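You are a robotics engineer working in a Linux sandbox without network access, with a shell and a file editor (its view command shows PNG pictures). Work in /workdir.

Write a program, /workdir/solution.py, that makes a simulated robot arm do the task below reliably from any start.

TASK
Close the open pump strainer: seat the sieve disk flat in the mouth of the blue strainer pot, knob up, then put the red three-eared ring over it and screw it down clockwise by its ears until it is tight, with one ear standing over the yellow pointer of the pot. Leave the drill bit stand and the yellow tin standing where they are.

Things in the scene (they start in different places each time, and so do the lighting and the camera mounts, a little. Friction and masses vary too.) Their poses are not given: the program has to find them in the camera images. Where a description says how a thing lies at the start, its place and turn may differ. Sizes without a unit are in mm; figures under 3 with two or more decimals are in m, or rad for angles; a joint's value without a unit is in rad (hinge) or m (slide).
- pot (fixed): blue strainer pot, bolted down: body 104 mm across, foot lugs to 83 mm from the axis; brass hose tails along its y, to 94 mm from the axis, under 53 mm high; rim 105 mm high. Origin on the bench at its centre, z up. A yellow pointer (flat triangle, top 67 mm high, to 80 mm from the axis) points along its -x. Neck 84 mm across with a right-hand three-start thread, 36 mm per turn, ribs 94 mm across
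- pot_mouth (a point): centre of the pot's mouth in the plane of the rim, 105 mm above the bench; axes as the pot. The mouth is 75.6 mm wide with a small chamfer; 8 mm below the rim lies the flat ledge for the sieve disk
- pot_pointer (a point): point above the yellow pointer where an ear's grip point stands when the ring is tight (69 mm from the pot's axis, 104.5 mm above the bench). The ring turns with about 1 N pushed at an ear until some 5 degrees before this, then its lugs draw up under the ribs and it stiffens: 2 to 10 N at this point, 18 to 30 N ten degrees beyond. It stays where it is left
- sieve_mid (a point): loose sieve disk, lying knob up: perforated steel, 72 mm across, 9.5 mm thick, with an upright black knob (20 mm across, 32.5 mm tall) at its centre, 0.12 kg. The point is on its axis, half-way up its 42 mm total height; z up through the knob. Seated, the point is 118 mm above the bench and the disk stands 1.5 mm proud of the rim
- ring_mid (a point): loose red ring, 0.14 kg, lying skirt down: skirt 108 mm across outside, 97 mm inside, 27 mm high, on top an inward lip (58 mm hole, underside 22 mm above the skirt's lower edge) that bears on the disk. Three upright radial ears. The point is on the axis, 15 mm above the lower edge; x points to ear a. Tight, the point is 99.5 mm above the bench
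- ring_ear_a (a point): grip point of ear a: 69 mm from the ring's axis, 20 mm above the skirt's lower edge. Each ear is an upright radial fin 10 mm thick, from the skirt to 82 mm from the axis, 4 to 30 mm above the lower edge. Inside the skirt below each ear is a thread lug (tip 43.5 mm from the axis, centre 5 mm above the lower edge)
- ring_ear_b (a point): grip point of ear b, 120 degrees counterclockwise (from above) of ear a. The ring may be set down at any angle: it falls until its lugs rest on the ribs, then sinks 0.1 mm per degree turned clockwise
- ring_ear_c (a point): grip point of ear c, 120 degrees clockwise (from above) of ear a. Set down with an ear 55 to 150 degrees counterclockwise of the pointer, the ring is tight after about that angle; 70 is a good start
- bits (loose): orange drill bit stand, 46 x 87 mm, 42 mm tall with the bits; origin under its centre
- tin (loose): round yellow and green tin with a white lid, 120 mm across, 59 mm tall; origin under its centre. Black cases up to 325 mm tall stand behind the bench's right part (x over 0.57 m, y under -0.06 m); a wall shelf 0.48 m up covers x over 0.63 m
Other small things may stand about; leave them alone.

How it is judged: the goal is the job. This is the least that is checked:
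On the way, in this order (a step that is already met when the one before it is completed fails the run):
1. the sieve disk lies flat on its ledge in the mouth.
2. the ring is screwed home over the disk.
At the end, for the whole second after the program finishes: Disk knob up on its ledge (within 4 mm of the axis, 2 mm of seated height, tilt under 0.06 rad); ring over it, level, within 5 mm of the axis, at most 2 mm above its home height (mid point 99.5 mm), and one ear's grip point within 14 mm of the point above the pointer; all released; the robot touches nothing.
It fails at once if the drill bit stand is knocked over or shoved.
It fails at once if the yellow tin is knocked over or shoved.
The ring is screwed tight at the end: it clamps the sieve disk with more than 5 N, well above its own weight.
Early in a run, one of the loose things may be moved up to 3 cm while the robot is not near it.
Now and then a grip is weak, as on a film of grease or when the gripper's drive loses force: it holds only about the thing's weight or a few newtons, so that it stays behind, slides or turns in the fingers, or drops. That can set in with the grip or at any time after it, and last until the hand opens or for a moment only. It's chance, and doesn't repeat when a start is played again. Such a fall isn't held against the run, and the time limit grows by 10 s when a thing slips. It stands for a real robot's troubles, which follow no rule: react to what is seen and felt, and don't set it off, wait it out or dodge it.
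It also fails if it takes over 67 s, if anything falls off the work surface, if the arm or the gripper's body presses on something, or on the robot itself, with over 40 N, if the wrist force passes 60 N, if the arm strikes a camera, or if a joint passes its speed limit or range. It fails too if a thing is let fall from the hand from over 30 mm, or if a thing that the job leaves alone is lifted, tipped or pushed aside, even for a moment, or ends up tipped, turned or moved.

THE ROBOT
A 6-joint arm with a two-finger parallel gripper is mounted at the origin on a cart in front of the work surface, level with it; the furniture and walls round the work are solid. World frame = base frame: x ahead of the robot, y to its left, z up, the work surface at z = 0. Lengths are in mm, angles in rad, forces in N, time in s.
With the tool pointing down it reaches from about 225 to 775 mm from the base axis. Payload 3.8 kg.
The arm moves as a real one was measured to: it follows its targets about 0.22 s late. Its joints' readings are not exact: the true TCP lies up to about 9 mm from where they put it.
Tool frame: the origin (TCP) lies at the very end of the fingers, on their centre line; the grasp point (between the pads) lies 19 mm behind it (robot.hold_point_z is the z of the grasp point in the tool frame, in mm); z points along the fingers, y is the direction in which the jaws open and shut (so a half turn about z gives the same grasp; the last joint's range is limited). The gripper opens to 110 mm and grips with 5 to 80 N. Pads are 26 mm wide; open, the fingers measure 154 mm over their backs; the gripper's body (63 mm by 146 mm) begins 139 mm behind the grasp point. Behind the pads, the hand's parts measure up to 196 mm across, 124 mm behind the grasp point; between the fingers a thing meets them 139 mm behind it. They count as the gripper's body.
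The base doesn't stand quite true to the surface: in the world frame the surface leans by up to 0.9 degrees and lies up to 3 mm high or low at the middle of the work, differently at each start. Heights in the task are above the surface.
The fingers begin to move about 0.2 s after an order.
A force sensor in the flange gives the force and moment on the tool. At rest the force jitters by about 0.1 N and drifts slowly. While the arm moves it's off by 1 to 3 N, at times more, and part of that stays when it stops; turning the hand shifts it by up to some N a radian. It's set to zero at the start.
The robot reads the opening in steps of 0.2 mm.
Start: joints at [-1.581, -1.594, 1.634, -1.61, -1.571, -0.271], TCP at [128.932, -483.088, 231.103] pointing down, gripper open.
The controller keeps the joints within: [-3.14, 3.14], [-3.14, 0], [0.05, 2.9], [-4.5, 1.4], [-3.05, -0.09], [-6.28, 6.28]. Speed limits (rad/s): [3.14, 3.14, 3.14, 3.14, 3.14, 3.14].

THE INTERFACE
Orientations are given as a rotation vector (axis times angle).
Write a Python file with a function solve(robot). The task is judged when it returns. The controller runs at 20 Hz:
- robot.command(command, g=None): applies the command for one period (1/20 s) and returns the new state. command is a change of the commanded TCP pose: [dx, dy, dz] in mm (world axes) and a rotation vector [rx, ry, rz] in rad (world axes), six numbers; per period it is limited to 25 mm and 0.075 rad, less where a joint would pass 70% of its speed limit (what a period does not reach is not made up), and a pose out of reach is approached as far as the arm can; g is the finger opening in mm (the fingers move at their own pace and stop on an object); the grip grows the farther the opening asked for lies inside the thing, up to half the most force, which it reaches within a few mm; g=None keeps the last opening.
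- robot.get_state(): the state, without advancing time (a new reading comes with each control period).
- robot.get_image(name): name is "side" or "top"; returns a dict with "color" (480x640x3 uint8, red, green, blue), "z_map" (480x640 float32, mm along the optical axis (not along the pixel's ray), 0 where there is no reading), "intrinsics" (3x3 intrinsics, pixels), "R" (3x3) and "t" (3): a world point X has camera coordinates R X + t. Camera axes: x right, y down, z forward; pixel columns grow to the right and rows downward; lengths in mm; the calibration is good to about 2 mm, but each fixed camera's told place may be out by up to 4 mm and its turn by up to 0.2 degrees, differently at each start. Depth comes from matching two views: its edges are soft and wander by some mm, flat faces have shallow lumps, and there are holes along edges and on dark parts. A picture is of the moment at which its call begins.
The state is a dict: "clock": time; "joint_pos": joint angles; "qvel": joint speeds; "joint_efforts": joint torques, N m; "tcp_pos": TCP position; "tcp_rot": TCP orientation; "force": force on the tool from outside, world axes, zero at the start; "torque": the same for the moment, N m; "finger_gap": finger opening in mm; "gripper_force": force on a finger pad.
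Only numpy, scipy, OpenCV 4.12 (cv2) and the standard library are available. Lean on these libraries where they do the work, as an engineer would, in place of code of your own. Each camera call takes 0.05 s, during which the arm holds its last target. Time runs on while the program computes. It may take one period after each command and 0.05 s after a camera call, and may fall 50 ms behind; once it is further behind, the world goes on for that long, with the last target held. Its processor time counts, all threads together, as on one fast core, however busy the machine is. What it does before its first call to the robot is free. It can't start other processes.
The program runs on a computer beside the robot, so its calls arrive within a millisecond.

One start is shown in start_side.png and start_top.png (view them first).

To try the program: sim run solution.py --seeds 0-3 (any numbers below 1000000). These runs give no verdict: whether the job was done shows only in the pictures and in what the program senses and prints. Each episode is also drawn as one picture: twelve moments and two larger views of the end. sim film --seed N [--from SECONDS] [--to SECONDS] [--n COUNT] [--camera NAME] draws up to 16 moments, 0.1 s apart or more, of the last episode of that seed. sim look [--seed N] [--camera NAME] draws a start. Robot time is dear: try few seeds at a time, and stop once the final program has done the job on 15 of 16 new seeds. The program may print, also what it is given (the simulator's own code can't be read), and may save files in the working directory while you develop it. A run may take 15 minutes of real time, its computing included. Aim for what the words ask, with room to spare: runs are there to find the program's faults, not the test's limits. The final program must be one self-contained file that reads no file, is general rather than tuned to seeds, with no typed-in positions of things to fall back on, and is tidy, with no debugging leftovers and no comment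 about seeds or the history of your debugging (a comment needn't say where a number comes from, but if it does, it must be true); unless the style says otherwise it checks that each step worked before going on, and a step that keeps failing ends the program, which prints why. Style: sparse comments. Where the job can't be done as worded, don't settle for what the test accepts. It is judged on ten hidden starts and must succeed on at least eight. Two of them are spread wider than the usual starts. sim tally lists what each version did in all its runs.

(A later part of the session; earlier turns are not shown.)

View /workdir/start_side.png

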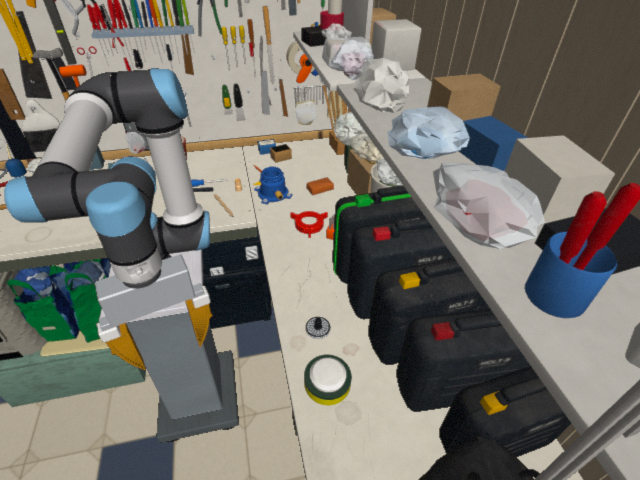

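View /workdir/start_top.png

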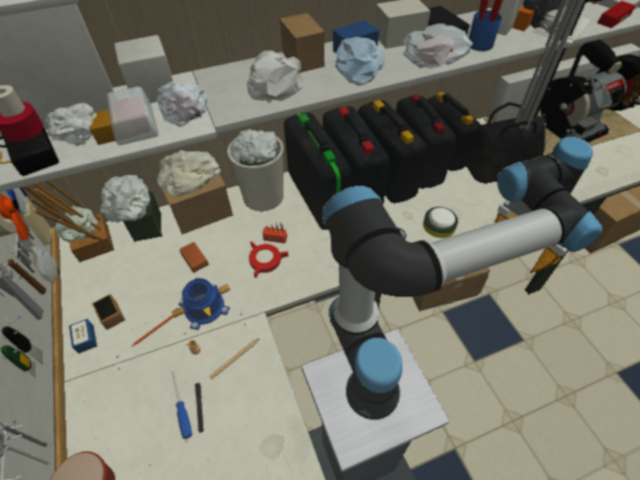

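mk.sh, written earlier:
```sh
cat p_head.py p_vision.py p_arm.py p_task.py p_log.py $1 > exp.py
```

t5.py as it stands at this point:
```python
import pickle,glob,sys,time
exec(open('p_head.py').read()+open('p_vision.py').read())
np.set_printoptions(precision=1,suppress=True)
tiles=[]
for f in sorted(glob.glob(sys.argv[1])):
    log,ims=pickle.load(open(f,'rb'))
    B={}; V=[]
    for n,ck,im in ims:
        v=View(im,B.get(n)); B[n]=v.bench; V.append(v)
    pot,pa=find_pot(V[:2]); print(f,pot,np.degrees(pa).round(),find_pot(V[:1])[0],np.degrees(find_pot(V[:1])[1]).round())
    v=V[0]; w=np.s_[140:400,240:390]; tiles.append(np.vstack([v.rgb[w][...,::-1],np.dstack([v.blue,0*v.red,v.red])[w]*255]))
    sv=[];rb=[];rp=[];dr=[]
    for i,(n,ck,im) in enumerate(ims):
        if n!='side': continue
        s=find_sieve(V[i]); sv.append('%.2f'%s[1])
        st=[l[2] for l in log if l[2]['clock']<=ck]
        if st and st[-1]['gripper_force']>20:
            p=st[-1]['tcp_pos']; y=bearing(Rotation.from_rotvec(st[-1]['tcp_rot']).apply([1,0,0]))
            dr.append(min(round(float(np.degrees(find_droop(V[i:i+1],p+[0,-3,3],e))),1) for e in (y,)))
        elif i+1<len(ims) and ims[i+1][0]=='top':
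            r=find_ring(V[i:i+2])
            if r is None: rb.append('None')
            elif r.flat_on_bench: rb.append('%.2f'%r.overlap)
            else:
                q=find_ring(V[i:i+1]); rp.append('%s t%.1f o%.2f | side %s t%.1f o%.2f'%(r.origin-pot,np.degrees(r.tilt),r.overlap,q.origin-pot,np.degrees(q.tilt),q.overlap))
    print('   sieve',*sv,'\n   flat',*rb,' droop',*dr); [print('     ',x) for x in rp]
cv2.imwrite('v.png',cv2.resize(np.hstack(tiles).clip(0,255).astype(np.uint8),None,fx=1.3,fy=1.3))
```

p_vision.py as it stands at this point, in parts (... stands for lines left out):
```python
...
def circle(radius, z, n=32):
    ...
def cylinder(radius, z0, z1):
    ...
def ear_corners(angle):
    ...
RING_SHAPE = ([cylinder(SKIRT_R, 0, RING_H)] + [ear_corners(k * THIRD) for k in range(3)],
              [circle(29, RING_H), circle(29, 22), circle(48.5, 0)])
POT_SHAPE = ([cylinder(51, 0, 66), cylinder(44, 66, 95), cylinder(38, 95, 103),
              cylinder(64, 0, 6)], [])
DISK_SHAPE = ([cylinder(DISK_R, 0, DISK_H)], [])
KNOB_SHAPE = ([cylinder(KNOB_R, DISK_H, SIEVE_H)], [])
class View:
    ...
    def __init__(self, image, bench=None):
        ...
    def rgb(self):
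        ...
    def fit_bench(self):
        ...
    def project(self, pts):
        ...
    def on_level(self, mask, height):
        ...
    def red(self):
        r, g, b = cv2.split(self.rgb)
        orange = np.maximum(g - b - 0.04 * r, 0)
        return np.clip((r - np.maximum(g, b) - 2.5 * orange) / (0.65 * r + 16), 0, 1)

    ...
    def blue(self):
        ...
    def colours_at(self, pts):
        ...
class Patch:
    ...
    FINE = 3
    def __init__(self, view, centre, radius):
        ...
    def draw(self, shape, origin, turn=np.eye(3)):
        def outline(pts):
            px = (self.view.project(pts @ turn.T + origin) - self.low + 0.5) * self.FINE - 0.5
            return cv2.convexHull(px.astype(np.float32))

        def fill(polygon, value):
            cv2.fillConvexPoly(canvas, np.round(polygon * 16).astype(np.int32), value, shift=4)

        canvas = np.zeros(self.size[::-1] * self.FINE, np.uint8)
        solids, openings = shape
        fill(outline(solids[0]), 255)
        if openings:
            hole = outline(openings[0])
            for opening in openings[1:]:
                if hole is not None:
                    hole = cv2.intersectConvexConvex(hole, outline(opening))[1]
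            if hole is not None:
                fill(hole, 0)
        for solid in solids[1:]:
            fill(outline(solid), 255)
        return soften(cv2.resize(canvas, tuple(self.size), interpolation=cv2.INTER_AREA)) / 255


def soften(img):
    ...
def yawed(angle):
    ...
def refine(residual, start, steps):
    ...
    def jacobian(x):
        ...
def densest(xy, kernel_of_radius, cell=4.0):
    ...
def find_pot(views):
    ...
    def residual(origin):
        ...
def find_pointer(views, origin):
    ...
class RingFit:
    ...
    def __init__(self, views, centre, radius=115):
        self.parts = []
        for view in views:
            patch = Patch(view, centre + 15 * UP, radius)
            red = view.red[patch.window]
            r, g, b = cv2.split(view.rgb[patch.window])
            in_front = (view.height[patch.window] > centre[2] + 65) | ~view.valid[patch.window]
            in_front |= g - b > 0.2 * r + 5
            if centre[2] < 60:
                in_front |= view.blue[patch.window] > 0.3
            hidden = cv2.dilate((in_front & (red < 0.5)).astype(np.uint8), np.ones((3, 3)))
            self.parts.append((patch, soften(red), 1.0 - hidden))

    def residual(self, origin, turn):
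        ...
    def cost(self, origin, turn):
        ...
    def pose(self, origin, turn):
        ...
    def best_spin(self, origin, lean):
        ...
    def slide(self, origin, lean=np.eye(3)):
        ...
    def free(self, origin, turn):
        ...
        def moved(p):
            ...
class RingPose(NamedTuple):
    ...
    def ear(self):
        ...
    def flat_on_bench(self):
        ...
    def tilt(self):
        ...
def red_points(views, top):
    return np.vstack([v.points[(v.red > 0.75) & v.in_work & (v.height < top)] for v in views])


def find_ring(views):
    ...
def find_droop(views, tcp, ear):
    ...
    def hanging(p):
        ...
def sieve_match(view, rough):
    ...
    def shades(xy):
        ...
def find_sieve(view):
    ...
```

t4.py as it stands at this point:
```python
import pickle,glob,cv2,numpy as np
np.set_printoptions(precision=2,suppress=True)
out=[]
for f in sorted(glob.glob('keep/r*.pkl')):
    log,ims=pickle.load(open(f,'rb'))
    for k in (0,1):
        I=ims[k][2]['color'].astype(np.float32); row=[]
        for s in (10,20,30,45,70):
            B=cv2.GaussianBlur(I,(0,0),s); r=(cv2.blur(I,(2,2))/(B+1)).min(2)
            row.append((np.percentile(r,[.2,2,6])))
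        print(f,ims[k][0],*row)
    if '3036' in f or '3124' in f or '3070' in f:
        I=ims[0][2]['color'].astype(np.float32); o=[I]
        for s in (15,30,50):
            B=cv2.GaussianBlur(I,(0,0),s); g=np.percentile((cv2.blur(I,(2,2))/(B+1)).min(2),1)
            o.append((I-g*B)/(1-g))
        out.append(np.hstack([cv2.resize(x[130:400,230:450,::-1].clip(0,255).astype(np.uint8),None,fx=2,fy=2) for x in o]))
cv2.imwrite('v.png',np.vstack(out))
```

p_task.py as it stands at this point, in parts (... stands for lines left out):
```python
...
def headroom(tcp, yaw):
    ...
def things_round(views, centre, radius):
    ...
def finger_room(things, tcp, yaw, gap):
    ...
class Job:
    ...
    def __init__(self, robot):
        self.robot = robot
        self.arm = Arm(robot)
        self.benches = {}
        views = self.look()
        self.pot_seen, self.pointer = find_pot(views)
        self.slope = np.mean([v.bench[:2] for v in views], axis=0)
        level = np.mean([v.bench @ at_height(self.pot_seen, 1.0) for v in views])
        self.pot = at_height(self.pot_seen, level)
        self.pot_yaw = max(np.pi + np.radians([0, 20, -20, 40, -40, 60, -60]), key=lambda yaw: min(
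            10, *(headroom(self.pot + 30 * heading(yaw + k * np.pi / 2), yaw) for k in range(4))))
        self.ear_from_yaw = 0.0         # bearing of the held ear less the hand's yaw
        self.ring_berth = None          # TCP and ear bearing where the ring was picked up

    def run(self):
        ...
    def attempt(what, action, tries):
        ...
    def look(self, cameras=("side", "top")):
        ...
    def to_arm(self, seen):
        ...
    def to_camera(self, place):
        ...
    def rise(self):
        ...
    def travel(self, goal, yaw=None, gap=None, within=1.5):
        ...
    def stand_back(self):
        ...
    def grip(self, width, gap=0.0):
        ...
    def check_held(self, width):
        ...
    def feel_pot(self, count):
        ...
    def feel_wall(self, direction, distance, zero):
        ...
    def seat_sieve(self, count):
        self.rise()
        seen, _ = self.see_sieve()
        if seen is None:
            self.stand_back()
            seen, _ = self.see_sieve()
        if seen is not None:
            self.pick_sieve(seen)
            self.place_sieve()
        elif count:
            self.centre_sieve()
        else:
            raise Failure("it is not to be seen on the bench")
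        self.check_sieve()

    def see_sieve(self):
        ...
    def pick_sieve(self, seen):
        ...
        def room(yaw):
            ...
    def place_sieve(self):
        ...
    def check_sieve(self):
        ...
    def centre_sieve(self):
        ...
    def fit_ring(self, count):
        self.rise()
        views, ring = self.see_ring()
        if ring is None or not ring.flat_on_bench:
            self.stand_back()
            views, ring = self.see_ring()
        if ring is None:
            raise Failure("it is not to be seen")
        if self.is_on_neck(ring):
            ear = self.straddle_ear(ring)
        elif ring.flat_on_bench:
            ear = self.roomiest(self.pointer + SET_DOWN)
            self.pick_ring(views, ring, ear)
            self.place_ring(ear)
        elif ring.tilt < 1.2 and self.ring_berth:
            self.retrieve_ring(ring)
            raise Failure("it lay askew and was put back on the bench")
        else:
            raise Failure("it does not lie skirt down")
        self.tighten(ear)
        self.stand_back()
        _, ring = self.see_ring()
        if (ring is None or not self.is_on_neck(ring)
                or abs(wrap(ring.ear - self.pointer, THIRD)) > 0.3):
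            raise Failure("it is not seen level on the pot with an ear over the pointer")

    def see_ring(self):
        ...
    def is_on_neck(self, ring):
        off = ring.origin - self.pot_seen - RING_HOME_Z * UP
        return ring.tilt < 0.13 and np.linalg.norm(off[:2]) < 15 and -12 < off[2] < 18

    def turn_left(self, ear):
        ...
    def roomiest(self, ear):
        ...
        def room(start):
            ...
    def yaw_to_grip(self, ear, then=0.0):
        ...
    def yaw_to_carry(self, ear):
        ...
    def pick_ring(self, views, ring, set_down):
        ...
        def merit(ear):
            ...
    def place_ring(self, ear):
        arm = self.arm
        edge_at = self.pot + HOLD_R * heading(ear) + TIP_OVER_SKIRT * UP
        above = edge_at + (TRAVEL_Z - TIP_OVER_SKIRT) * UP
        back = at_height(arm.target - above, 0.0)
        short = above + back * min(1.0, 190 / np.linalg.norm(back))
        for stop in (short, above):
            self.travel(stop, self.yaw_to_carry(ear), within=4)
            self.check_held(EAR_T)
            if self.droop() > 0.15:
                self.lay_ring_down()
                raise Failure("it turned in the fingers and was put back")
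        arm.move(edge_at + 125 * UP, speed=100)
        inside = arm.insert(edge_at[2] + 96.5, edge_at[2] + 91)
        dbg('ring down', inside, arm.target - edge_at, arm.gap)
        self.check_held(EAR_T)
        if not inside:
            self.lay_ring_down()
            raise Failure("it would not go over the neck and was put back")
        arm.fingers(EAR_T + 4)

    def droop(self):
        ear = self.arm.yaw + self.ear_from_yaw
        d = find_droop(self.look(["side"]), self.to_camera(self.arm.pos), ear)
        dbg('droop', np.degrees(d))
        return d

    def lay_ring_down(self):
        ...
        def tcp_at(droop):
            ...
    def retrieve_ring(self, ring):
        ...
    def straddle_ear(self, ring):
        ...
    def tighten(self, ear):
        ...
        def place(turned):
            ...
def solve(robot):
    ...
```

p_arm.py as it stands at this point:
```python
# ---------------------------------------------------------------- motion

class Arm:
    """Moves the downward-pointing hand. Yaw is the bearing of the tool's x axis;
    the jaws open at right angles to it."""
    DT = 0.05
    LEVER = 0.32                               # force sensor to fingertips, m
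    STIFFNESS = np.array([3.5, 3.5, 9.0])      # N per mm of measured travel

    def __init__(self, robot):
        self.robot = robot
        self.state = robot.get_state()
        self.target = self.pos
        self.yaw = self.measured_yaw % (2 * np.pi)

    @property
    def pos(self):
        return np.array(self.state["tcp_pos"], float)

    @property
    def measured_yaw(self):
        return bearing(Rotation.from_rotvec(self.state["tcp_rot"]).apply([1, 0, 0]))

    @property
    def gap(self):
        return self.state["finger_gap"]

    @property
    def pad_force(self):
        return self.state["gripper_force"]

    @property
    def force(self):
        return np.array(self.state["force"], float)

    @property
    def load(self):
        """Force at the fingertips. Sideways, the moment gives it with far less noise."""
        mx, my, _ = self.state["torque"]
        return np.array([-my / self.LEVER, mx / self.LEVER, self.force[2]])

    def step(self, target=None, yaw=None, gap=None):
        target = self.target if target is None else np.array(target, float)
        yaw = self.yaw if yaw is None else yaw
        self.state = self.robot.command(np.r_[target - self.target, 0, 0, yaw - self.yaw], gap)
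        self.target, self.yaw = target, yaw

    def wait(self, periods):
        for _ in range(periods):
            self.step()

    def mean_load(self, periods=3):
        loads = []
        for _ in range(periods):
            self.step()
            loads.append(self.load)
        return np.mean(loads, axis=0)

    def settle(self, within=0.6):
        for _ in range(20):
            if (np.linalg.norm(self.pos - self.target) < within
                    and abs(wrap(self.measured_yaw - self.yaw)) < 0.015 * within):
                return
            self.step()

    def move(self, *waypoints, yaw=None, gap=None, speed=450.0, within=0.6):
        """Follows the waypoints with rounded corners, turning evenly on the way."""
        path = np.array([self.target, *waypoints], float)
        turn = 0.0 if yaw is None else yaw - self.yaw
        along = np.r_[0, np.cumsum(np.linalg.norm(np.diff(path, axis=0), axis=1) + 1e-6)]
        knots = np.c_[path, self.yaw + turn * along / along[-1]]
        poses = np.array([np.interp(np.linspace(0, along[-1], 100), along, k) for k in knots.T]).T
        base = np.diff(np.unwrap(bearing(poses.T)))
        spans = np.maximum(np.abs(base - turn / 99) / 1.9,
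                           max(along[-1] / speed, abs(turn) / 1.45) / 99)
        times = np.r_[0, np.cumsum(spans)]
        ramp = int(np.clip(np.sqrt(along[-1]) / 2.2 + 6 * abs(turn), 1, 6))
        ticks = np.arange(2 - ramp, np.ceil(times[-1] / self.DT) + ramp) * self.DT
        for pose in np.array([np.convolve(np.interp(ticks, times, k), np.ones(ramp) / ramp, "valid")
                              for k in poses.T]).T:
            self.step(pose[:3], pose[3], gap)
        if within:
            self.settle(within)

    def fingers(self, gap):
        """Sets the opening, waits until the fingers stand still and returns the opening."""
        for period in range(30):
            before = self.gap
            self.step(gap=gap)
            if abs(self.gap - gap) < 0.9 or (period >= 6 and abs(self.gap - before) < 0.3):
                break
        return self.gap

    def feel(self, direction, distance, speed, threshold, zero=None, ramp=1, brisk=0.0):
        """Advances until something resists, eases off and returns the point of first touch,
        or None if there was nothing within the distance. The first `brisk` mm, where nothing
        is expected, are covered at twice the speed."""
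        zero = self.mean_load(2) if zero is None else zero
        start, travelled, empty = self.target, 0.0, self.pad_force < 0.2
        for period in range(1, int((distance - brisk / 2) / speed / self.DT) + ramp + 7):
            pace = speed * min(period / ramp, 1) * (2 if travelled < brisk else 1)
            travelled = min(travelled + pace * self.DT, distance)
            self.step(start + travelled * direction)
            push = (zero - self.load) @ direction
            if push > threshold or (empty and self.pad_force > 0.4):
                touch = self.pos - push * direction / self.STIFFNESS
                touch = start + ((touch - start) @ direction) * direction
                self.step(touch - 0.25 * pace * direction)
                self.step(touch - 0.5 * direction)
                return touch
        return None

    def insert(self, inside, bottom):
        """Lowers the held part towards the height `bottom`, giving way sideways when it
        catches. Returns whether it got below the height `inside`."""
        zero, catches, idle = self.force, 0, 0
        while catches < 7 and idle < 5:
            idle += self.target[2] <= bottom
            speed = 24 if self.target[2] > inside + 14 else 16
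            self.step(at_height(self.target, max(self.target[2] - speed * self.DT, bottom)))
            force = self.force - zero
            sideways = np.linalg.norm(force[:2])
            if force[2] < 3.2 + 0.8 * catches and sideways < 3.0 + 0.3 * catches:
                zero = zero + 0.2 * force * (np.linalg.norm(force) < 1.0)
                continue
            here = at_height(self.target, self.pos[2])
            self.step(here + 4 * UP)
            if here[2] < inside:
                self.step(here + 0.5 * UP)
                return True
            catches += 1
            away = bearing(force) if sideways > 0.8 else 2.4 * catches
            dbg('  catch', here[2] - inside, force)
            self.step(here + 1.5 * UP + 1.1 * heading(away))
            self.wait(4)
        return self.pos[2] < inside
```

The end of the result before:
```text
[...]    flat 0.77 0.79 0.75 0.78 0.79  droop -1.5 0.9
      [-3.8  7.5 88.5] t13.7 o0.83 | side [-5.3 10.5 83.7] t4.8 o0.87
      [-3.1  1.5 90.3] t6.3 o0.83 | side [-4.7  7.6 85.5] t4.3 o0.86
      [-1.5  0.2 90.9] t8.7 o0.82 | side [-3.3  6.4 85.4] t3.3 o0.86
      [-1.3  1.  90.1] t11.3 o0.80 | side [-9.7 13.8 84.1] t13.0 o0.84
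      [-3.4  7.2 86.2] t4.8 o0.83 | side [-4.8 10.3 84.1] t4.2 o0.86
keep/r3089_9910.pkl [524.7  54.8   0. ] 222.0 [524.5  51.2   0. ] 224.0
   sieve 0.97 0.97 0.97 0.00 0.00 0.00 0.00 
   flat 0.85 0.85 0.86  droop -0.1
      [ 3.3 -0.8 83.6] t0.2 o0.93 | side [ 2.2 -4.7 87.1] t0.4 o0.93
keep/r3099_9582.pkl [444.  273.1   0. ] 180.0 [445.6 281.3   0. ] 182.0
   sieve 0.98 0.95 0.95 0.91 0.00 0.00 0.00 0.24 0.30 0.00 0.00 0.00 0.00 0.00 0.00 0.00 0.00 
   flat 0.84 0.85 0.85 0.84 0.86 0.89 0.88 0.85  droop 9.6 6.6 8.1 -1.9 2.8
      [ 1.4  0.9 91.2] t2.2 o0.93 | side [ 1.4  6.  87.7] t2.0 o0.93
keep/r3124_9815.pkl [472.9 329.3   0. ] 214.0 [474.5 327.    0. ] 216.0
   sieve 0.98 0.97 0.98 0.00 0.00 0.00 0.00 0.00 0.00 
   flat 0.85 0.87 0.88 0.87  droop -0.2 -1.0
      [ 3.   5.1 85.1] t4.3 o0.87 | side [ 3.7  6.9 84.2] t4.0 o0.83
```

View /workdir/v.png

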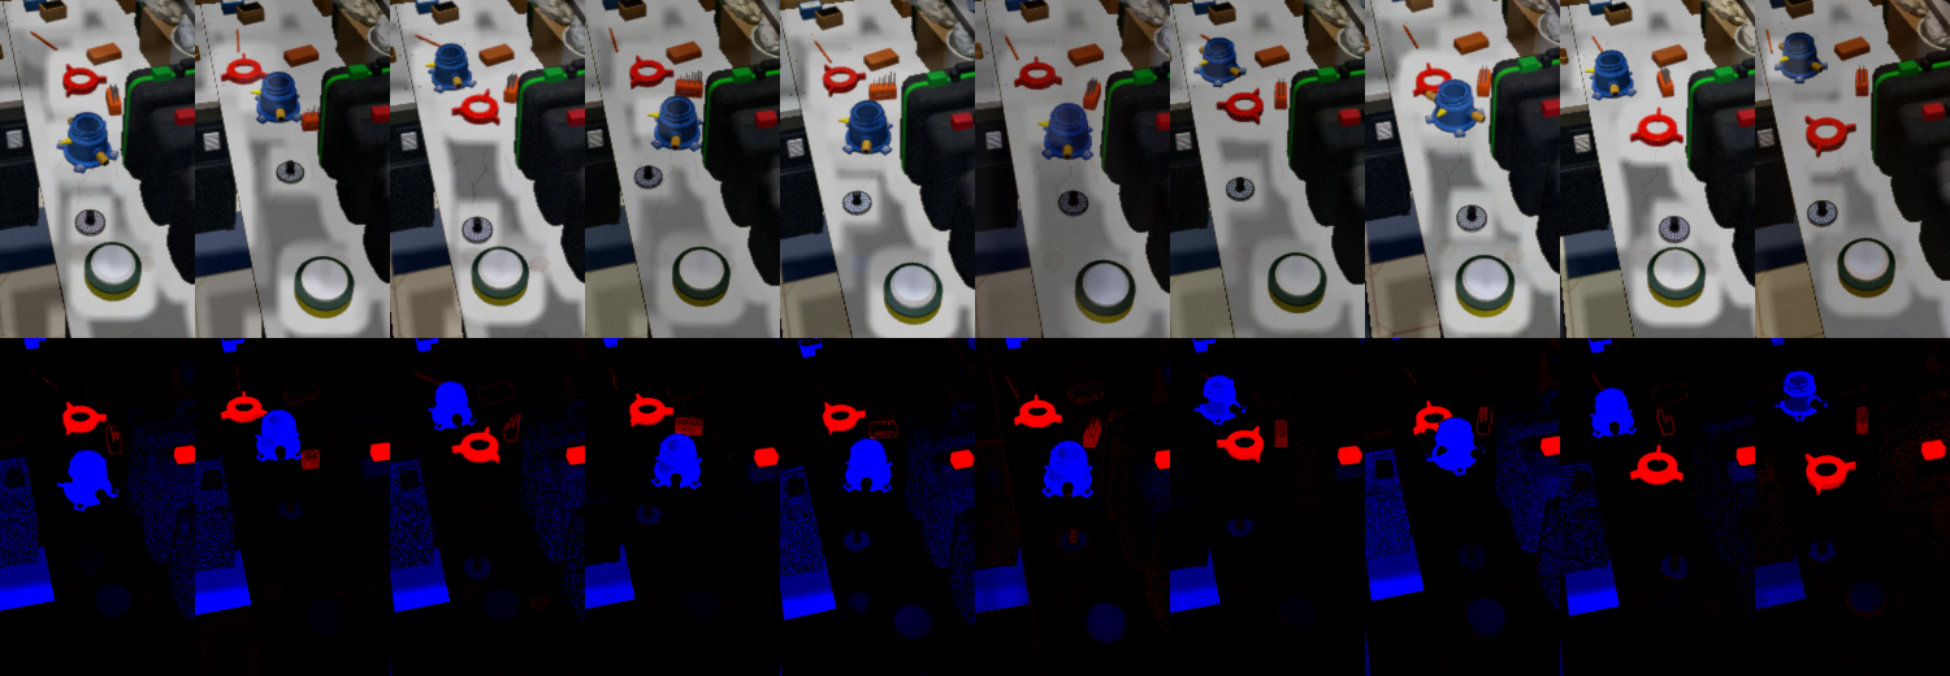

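```bash
cd /workdir; python3 - <<'E'
s=open('p_vision.py').read()
s=s.replace('''            in_front = (view.height[patch.window] > centre[2] + 65) | ~view.valid[patch.window]
''','''            valid = view.valid[patch.window]
            in_front = (view.height[patch.window] > centre[2] + 65) & valid
            in_front |= ~valid & (cv2.dilate(in_front.astype(np.uint8), np.ones((9, 9))) > 0)
''')
open('p_vision.py','w').write(s)
E
OPENBLAS_NUM_THREADS=1 python3 t5.py 'keep/r*.pkl' | grep -v sieve
cat > t6.py <<'E'
import pickle,sys
exec(open('p_head.py').read()+open('p_vision.py').read())
rows=[]
for f,t in eval(sys.argv[1]):
    log,ims=pickle.load(open(f,'rb')); i=min((k for k in range(len(ims)-1) if ims[k][0]=='side'),key=lambda k:abs(ims[k][1]-t))
    V=[View(ims[i+k][2],View(ims[k][2]).bench) for k in (0,1)]
    r=find_ring(V); fit=RingFit(V,r.origin); row=[]
    for v,(p,seen,w) in zip(V,fit.parts):
        row+=[v.rgb[p.window][...,::-1],np.dstack([1-w,p.draw(RING_SHAPE,r.origin,r.turn),seen])*255]
    rows.append(np.hstack([cv2.resize(x.astype(np.float32),(400,400),interpolation=cv2.INTER_NEAREST) for x in row]))
cv2.imwrite('v.png',np.vstack(rows).clip(0,255).astype(np.uint8))
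E
python3 t6.py "[('keep/r3070_9799.pkl',55.8),('keep/r3070_9799.pkl',62.5),('keep/r2931_9909.pkl',49.7)]"
```

View /workdir/v.png

```text
keep/r2642_9686.pkl [503.3 -48.6   0. ] 200.0 [504.6 -48.    0. ] 200.0
   flat 0.82 0.81 0.83  droop 1.0
      [-0.4 -0.8 87. ] t1.7 o0.85 | side [ 1.   4.5 82.8] t1.1 o0.86
keep/r2743_9448.pkl [520.4 133.3   0. ] 176.0 [522.  137.5   0. ] 178.0
   flat 0.85 0.86 0.86  droop 6.6 5.2
      [ 1.6 -0.3 90.2] t1.8 o0.85 | side [ 2.8  4.1 87.1] t2.3 o0.84
keep/r2931_9909.pkl [489.  298.9   0. ] 186.0 [490.7 299.8   0. ] 188.0
   flat 0.86 0.86 0.87 0.87 0.87 0.87 0.87 0.86  droop 2.1 2.2
      [ 3.7  2.4 86.3] t1.1 o0.82 | side [ 2.8 -3.3 90.5] t1.1 o0.81
keep/r2954_9962.pkl [542.6  16.7   0. ] 166.0 [542.6  15.8   0. ] 166.0
   flat 0.86 0.86 0.87  droop 5.2
      [ 4.6  0.1 84.3] t4.6 o0.88 | side [ 5.9  3.4 81.8] t6.3 o0.87
keep/r2985_9712.pkl [525.1  28.9   0. ] 168.0 [526.7  37.9   0. ] 168.0
   flat 0.80 0.81 0.78  droop 2.3
      [ 1.7  0.2 92.7] t3.3 o0.86 | side [ 4.3 12.9 82.4] t4.8 o0.87
keep/r3036_9617.pkl [511.8  -2.4   0. ] 170.0 [512.2  -2.4   0. ] 170.0
   flat 0.86 0.86 0.86 0.86 0.86  droop 3.4 5.1 5.2 2.2 3.6 4.7
keep/r3070_9799.pkl [472.1 335.    0. ] 210.0 [465.4 335.8   0. ] 214.0
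   flat 0.76 0.78 0.74 0.78 0.77  droop 1.1 -0.1
      [-0.9  4.2 86.2] t7.8 o0.76 | side [-2.5 12.8 78.2] t2.1 o0.79
      [-1.9  0.5 87.9] t4.7 o0.75 | side [-5.2  1.  85.9] t2.4 o0.78
      [-2.7 -0.9 88.3] t4.3 o0.75 | side [-3.9  4.1 83.6] t2.4 o0.78
      [-0.2 -0.9 90.4] t6.5 o0.76 | side [-9.7 12.2 84.6] t11.3 o0.82
      [-4.1 -0.9 87.1] t1.8 o0.77 | side [-4.4  1.8 85.6] t1.8 o0.78
keep/r3089_9910.pkl [524.7  54.8   0. ] 222.0 [524.5  51.2   0. ] 224.0
   flat 0.85 0.85 0.86  droop 0.7
      [ 4.2 -0.1 81.9] t0.4 o0.88 | side [ 3.3 -3.2 84.5] t1.0 o0.88
keep/r3099_9582.pkl [444.  273.1   0. ] 180.0 [445.6 281.3   0. ] 182.0
   flat 0.84 0.85 0.85 0.84 0.85 0.89 0.88 0.84  droop 11.1 8.0 9.2 1.2 3.2
      [ 1.8  1.2 89.5] t0.3 o0.85 | side [ 2.4  7.3 85.1] t1.5 o0.84
keep/r3124_9815.pkl [472.9 329.3   0. ] 214.0 [474.5 327.    0. ] 216.0
   flat 0.85 0.87 0.88 0.86  droop 4.1 0.0
      [ 4.1  1.9 84.9] t2.3 o0.83 | side [ 3.3  1.2 85.3] t4.4 o0.76
```

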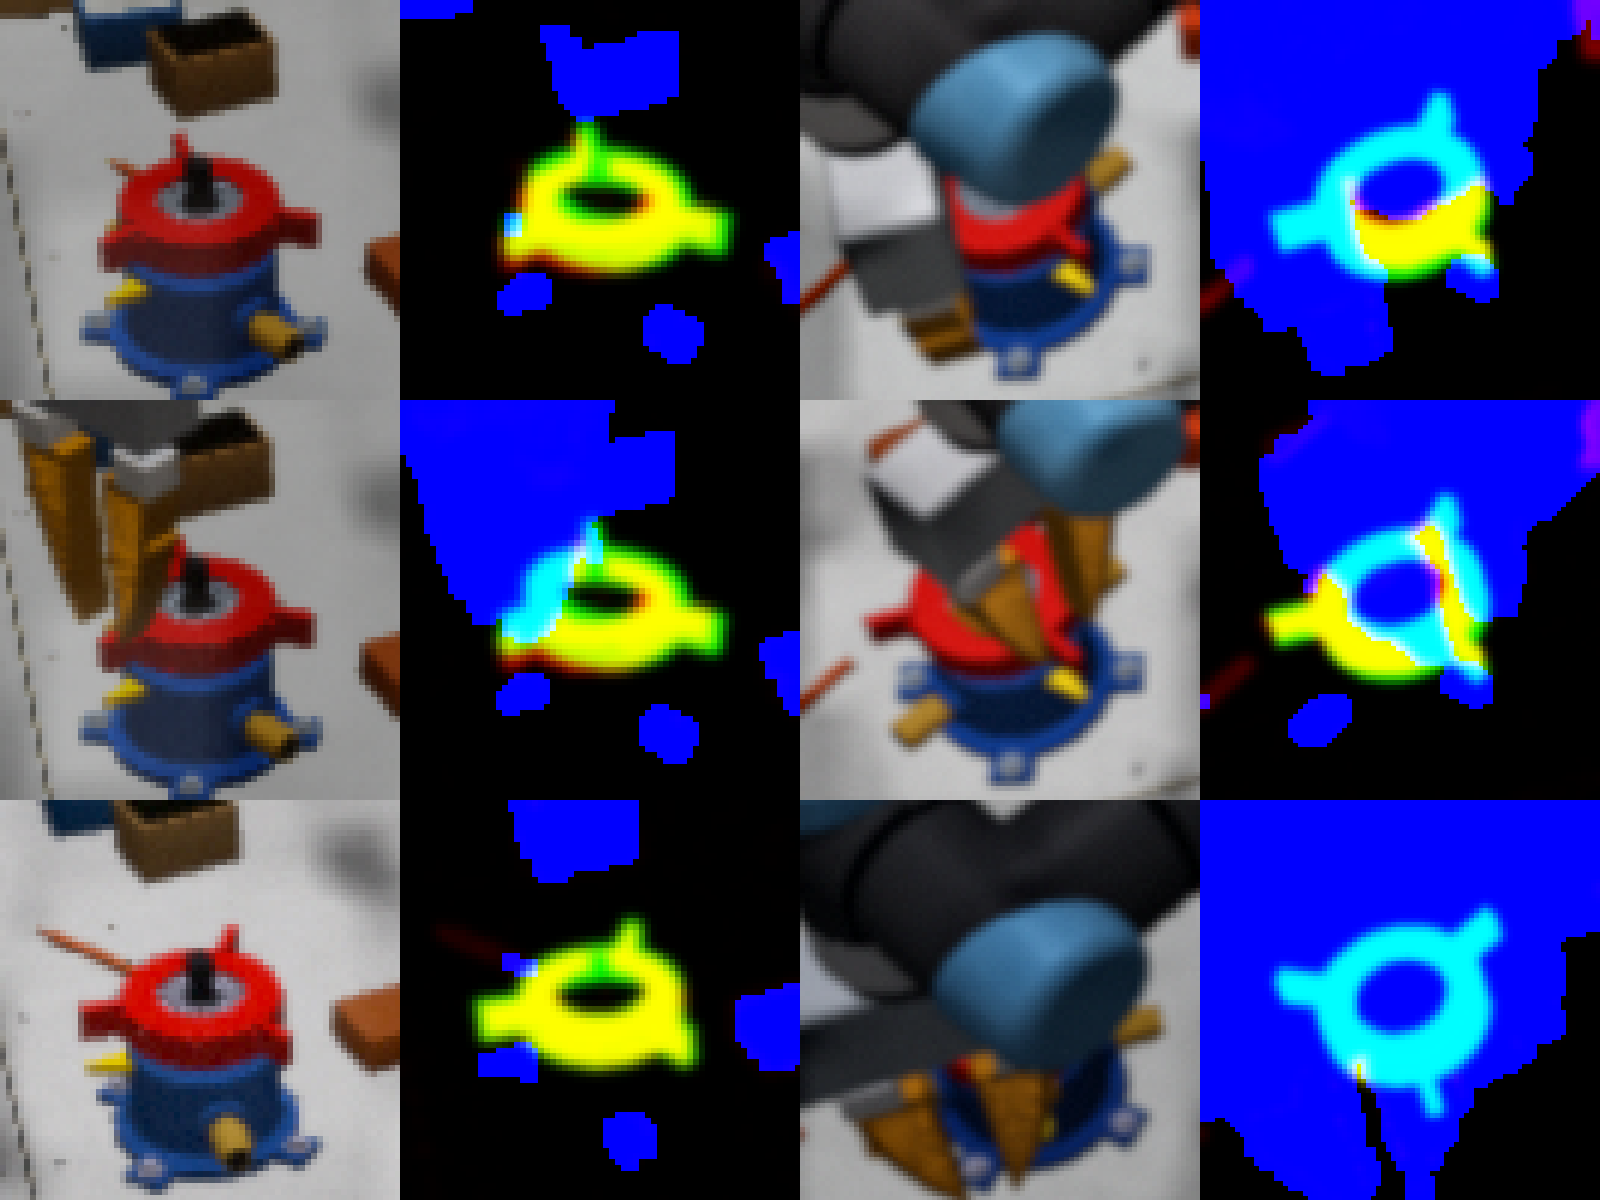

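```bash
cd /workdir; python3 - <<'E'
s=open('p_vision.py').read()
s=s.replace('''            fill(outline(solid), 255)
''','''            fill(outline(solid), 255)
        if openings:
            canvas = cv2.erode(canvas, np.ones((3, 3)))
''') if 0 else s
s=s.replace('''            in_front |= g - b > 0.2 * r + 5
''','''            in_front |= (g - b > 0.2 * r + 5) | (r + g + b < 60)
''')
s=s.replace("/ (0.65 * r + 16), 0, 1)","/ (0.5 * r + 12), 0, 1)").replace("r - np.maximum(g, b) - 2.5 * orange","r - np.maximum(g, b) - 3 * orange")
s=s.replace("(v.red > 0.75)","(v.red > 0.95)")
open('p_vision.py','w').write(s)
E
OPENBLAS_NUM_THREADS=1 python3 t5.py 'keep/r*.pkl' | grep -v sieve
```

View /workdir/v.png

```text
keep/r2642_9686.pkl [503.3 -48.6   0. ] 200.0 [504.6 -48.    0. ] 200.0
   flat 0.86 0.85 0.87  droop 0.7
      [-0.4 -0.4 86.6] t1.6 o0.88 | side [ 1.5  7.  80.3] t1.3 o0.90
keep/r2743_9448.pkl [520.4 133.3   0. ] 176.0 [522.  137.5   0. ] 178.0
   flat 0.88 0.88 0.89  droop 6.2 5.8
      [ 1.7  1.  89.3] t1.3 o0.89 | side [ 2.   1.3 89.2] t2.1 o0.88
keep/r2931_9909.pkl [489.  298.9   0. ] 186.0 [490.7 299.8   0. ] 188.0
   flat 0.88 0.88 0.89 0.90 0.90 0.90 0.90 0.89  droop 3.3 2.4
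      [ 4.   4.5 84. ] t1.7 o0.89 | side [ 3.3  0.2 87.1] t1.9 o0.89
keep/r2954_9962.pkl [542.6  16.7   0. ] 166.0 [542.6  15.8   0. ] 166.0
   flat 0.89 0.89 0.90  droop 3.7
      [ 4.2  0.5 83.8] t4.5 o0.92 | side [ 3.3 -1.2 85. ] t4.2 o0.91
keep/r2985_9712.pkl [525.1  28.9   0. ] 168.0 [526.7  37.9   0. ] 168.0
   flat 0.83 0.84 0.81  droop 2.1
      [ 1.2 -0.7 92.4] t2.6 o0.90 | side [ 2.9 10.9 82.6] t2.2 o0.91
keep/r3036_9617.pkl [511.8  -2.4   0. ] 170.0 [512.2  -2.4   0. ] 170.0
   flat 0.89 0.89 0.88 0.89 0.89  droop 2.7 4.5 3.7 1.8 2.5 3.6
keep/r3070_9799.pkl [472.1 335.    0. ] 210.0 [465.4 335.8   0. ] 214.0
   flat 0.77 0.79 0.77 0.79 0.79  droop 0.9 -0.5
      [-1.1  2.  86.2] t7.0 o0.79 | side [-4.   3.4 82.9] t2.6 o0.89
      [-2.2 -2.7 88.7] t3.9 o0.81 | side [-4.3  3.8 82.9] t2.3 o0.89
      [-2.3 -2.5 88.4] t3.8 o0.80 | side [-4.1  4.  82.8] t2.5 o0.89
      [ 1.4 -0.9 88.7] t3.3 o0.80 | side [-7.6 12.  81.2] t6.7 o0.91
      [-3.7 -1.1 86.2] t2.5 o0.85 | side [-4.3  2.3 84. ] t2.5 o0.89
keep/r3089_9910.pkl [524.7  54.8   0. ] 222.0 [524.5  51.2   0. ] 224.0
   flat 0.88 0.88 0.89  droop 0.2
      [ 3.9 -0.6 81.9] t1.4 o0.92 | side [ 3.1 -3.4 84.2] t1.9 o0.92
keep/r3099_9582.pkl [444.  273.1   0. ] 180.0 [445.6 281.3   0. ] 182.0
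   flat 0.87 0.87 0.87 0.86 0.87 0.92 0.91 0.87  droop 10.4 8.5 9.5 1.4 2.6
      [ 1.6 -0.7 90.1] t1.9 o0.91 | side [ 1.4  0.6 89. ] t2.2 o0.90
keep/r3124_9815.pkl [472.9 329.3   0. ] 214.0 [474.5 327.    0. ] 216.0
   flat 0.89 0.91 0.91 0.90  droop 2.6 0.7
      [ 4.6  1.4 84.2] t1.9 o0.90 | side [ 5.2  6.2 80.8] t2.2 o0.88
```

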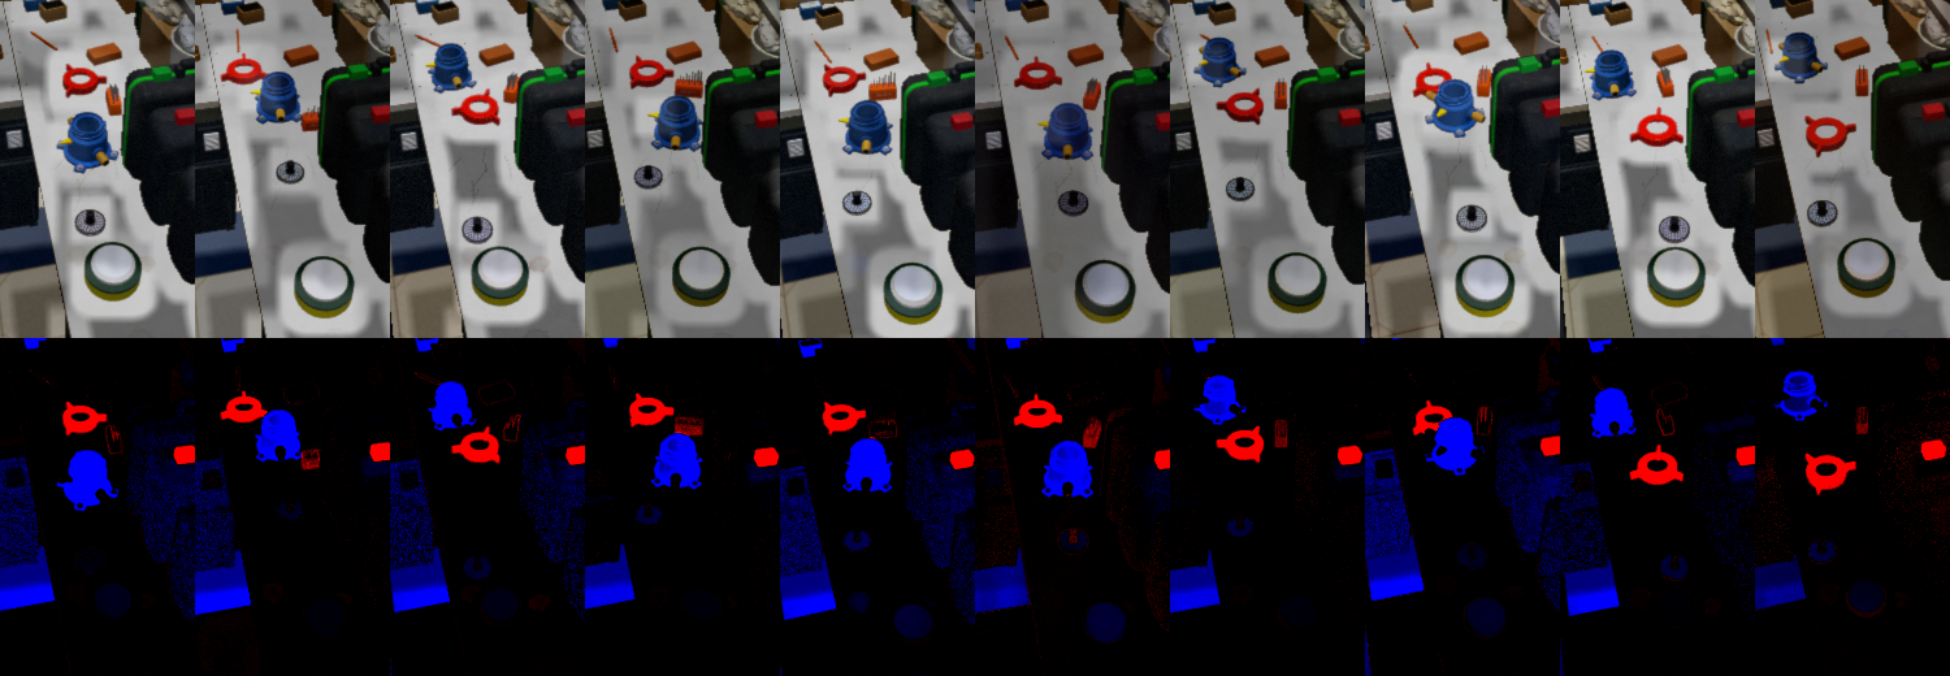

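```bash
cd /workdir; python3 - <<'E'
s=open('p_task.py').read()
s=s.replace("ring.tilt < 0.13 and","ring.tilt < 0.2 and").replace("self.droop() > 0.15","self.droop() > 0.16")
s=s.replace("elif ring.tilt < 1.2 and self.ring_berth:","elif ring.tilt < 1.2 and ring.overlap > 0.7 and self.ring_berth:")
s=s.replace('''        if not inside:
            self.lay_ring_down()''','''        if not (inside or self.is_captive(ear)):
            self.lay_ring_down()''')
s=s.replace('''    def droop(self):''','''    def is_captive(self, ear):
        """Whether the neck stops the held ring both ways, as when it has slid in the fingers."""
        arm = self.arm
        inward = arm.feel(-heading(ear), 5, 12, 2.5, ramp=2)
        if inward is None:
            return False
        arm.move(inward + 2 * heading(ear))
        outward = arm.feel(heading(ear), 5, 12, 2.5, ramp=2)
        dbg('captive', inward, outward)
        if outward is not None:
            arm.move((inward + outward) / 2)
        return outward is not None

    def droop(self):''')
s=s.replace("        elif count:\n            self.centre_sieve()","        elif self.sieve_taken:\n            self.centre_sieve()")
s=s.replace("            self.pick_sieve(seen)\n","            self.pick_sieve(seen)\n            self.sieve_taken = True\n")
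s=s.replace("        self.ear_from_yaw = 0.0 ","        self.sieve_taken = False\n        self.ear_from_yaw = 0.0 ")
open('p_task.py','w').write(s)
s=open('p_arm.py').read().replace("catches < 7 and","catches < 5 and").replace("3.2 + 0.8 * catches","3.2 + catches")
open('p_arm.py','w').write(s)
E
cat >> e4.py <<'E'
def ring_only(self):
    arm=self.arm
    swing = np.linspace(bearing(arm.target), -0.55, 4)[1:]
    arm.move(*[at_height(470 * heading(a), arm.target[2] - 30) for a in swing], self.pot + RIM_R * heading(self.pot_yaw) + TRAVEL_Z * UP, yaw=self.pot_yaw, gap=0, within=None)
    self.feel_pot(0)
    self.attempt("ring", self.fit_ring, 2)
ring_over=lambda a:a.gap<12 and a.pos[2]<158 and a.pos[2]>100 and np.linalg.norm((a.pos-J.pot)[:2])<66
E
cat > t.sh <<'E'
(cat e4.py; echo "MODE=$1"; echo "$3") > e5.py; sh mk.sh e5.py; sim run exp.py --seeds $2 | grep -vE "span|  ear|knob yaw|disk top"
E
sh t.sh "(ring_high,10.6,4)" 11 "Job.run=ring_only"; sh t.sh "(ring_over,10.6,12)" 12
```

```text
seed 11: ran (43.05 s, 0.8 s of it while the program computed)
  peaks (forces smoothed over 0.04 s; joint_speed as a share of its limit): {'wrist_N': 15.15, 'joint_speed': 0.6}
  printed:
    11.28 pot [458.8  275.54  -5.86] -> [454.66 279.95  -8.03] rim 5.58 pointer 162.00 yaw 180.00
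    11.77 ring [517.94  81.89   0.  ] rel [  59.14 -193.65    0.  ] ear 22.18 vs ptr -19.82 tilt 0.00 0.86
    13.90 ring [519.28  81.57   0.  ] rel [  60.48 -193.97    0.  ] ear 22.67 vs ptr -19.33 tilt 0.00 0.84
    16.45 bench 0.62
    18.90 skirt after 16.83
    19.90 grip 7.81 39.95
    20.65 lifted 0.10 7.81 39.94
    21.35 DISTURB [508.55  26.91 140.76]
    22.30 fail
    ring: it slipped out of the fingers
    22.56 ring [519.61  84.56   0.  ] rel [  60.81 -190.98    0.  ] ear 5.87 vs ptr -36.13 tilt 0.00 0.85
    23.60 ring [519.53  84.26   0.  ] rel [  60.73 -191.29    0.  ] ear 6.57 vs ptr -35.43 tilt 0.00 0.84
    26.15 bench 0.15
    28.60 skirt after 17.60
    29.60 grip 7.63 39.90
    30.35 lifted 0.10 7.63 39.91
    31.35 droop -0.01
    32.45 droop 1.84
    35.30 ring down True [ 0.  0. 91.] 7.63
    41.35 turned; left -20.37 9.88 14.14
    41.75 fail
    ring: it is still loose at the pointer
    stopped: ring failed 2 times
    /workdir/data/r2780_9682.pkl
seed 11 drawn, picture: /workdir/pics/film_26_11.png
1 run
seed 12: stopped at 67.00 s: out of time (67.0 s, 0.95 s of it while the program computed)
  peaks (forces smoothed over 0.04 s; joint_speed as a share of its limit): {'wrist_N': 18.88, 'joint_speed': 0.59}
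  printed:
    /workdir/exp.py:174: RuntimeWarning: overflow encountered in multiply
      cv2.fillConvexPoly(canvas, np.round(polygon * 16).astype(np.int32), value, shift=4)
    /workdir/exp.py:174: RuntimeWarning: invalid value encountered in cast
      cv2.fillConvexPoly(canvas, np.round(polygon * 16).astype(np.int32), value, shift=4)
    10.87 pot [552.29 114.35   3.2 ] -> [550.28 121.02  -2.89] rim 5.53 pointer 172.00 yaw 220.00
    11.27 sieve [ 488.42 -228.85    0.  ] 0.9774272
    12.82 sieve [ 488.38 -229.41    0.  ] 0.9745941
    14.32 grip 17.86 5.17
    18.12 grip 16.74 40.00
    23.02 seat True [ 0.  -0.   0.3] 16.74
    25.57 knob 0.09
    25.84 ring [494.18 410.27   0.  ] rel [-58.1  295.92   0.  ] ear 69.64 vs ptr 17.64 tilt 0.00 0.87
    27.49 ring [494.36 410.62   0.  ] rel [-57.93 296.27   0.  ] ear 70.59 vs ptr 18.59 tilt 0.00 0.85
    29.99 bench 0.64
    32.04 skirt after 10.40
    33.04 grip 7.81 39.97
    33.79 lifted 0.13 7.81 39.98
    35.65 droop 2.97
    36.20 DISTURB [502.75 147.88 156.99]
    36.75 droop 59.81
    38.30 fail
    screwing on the ring: it slipped out of the fingers
    38.52 ring [546.02 122.46  90.39] rel [-6.26  8.12 90.39] ear 4.84 vs ptr -47.16 tilt 23.44 0.89
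    39.54 ring [547.83 120.68  90.23] rel [-4.46  6.33 90.23] ear 5.24 vs ptr -46.76 tilt 26.78 0.86
    43.29 grip 8.00 39.75
    44.89 droop 3.88
    46.64 droop 6.68
    49.34 far edge [ 0.    0.   -2.33]
    50.54 fail
    screwing on the ring: it lay askew and was put back on the bench
    51.36 ring [503.24 416.41   0.  ] rel [-49.04 302.06   0.  ] ear 70.94 vs ptr 18.94 tilt 0.00 0.86
    52.10 ring [503.13 416.65   0.  ] rel [-49.16 302.3    0.  ] ear 71.37 vs ptr 19.37 tilt 0.00 0.86
    54.60 bench 0.60
    56.65 skirt after 10.37
    57.65 grip 7.81 39.96
    58.40 lifted 0.12 7.81 39.97
    60.20 droop 2.59
    61.25 droop 0.81
    64.10 ring down True [ 0.  0. 91.] 7.81
    /workdir/data/r2931_9897.pkl
seed 12 drawn, picture: /workdir/pics/film_27_12.png
1 run
```

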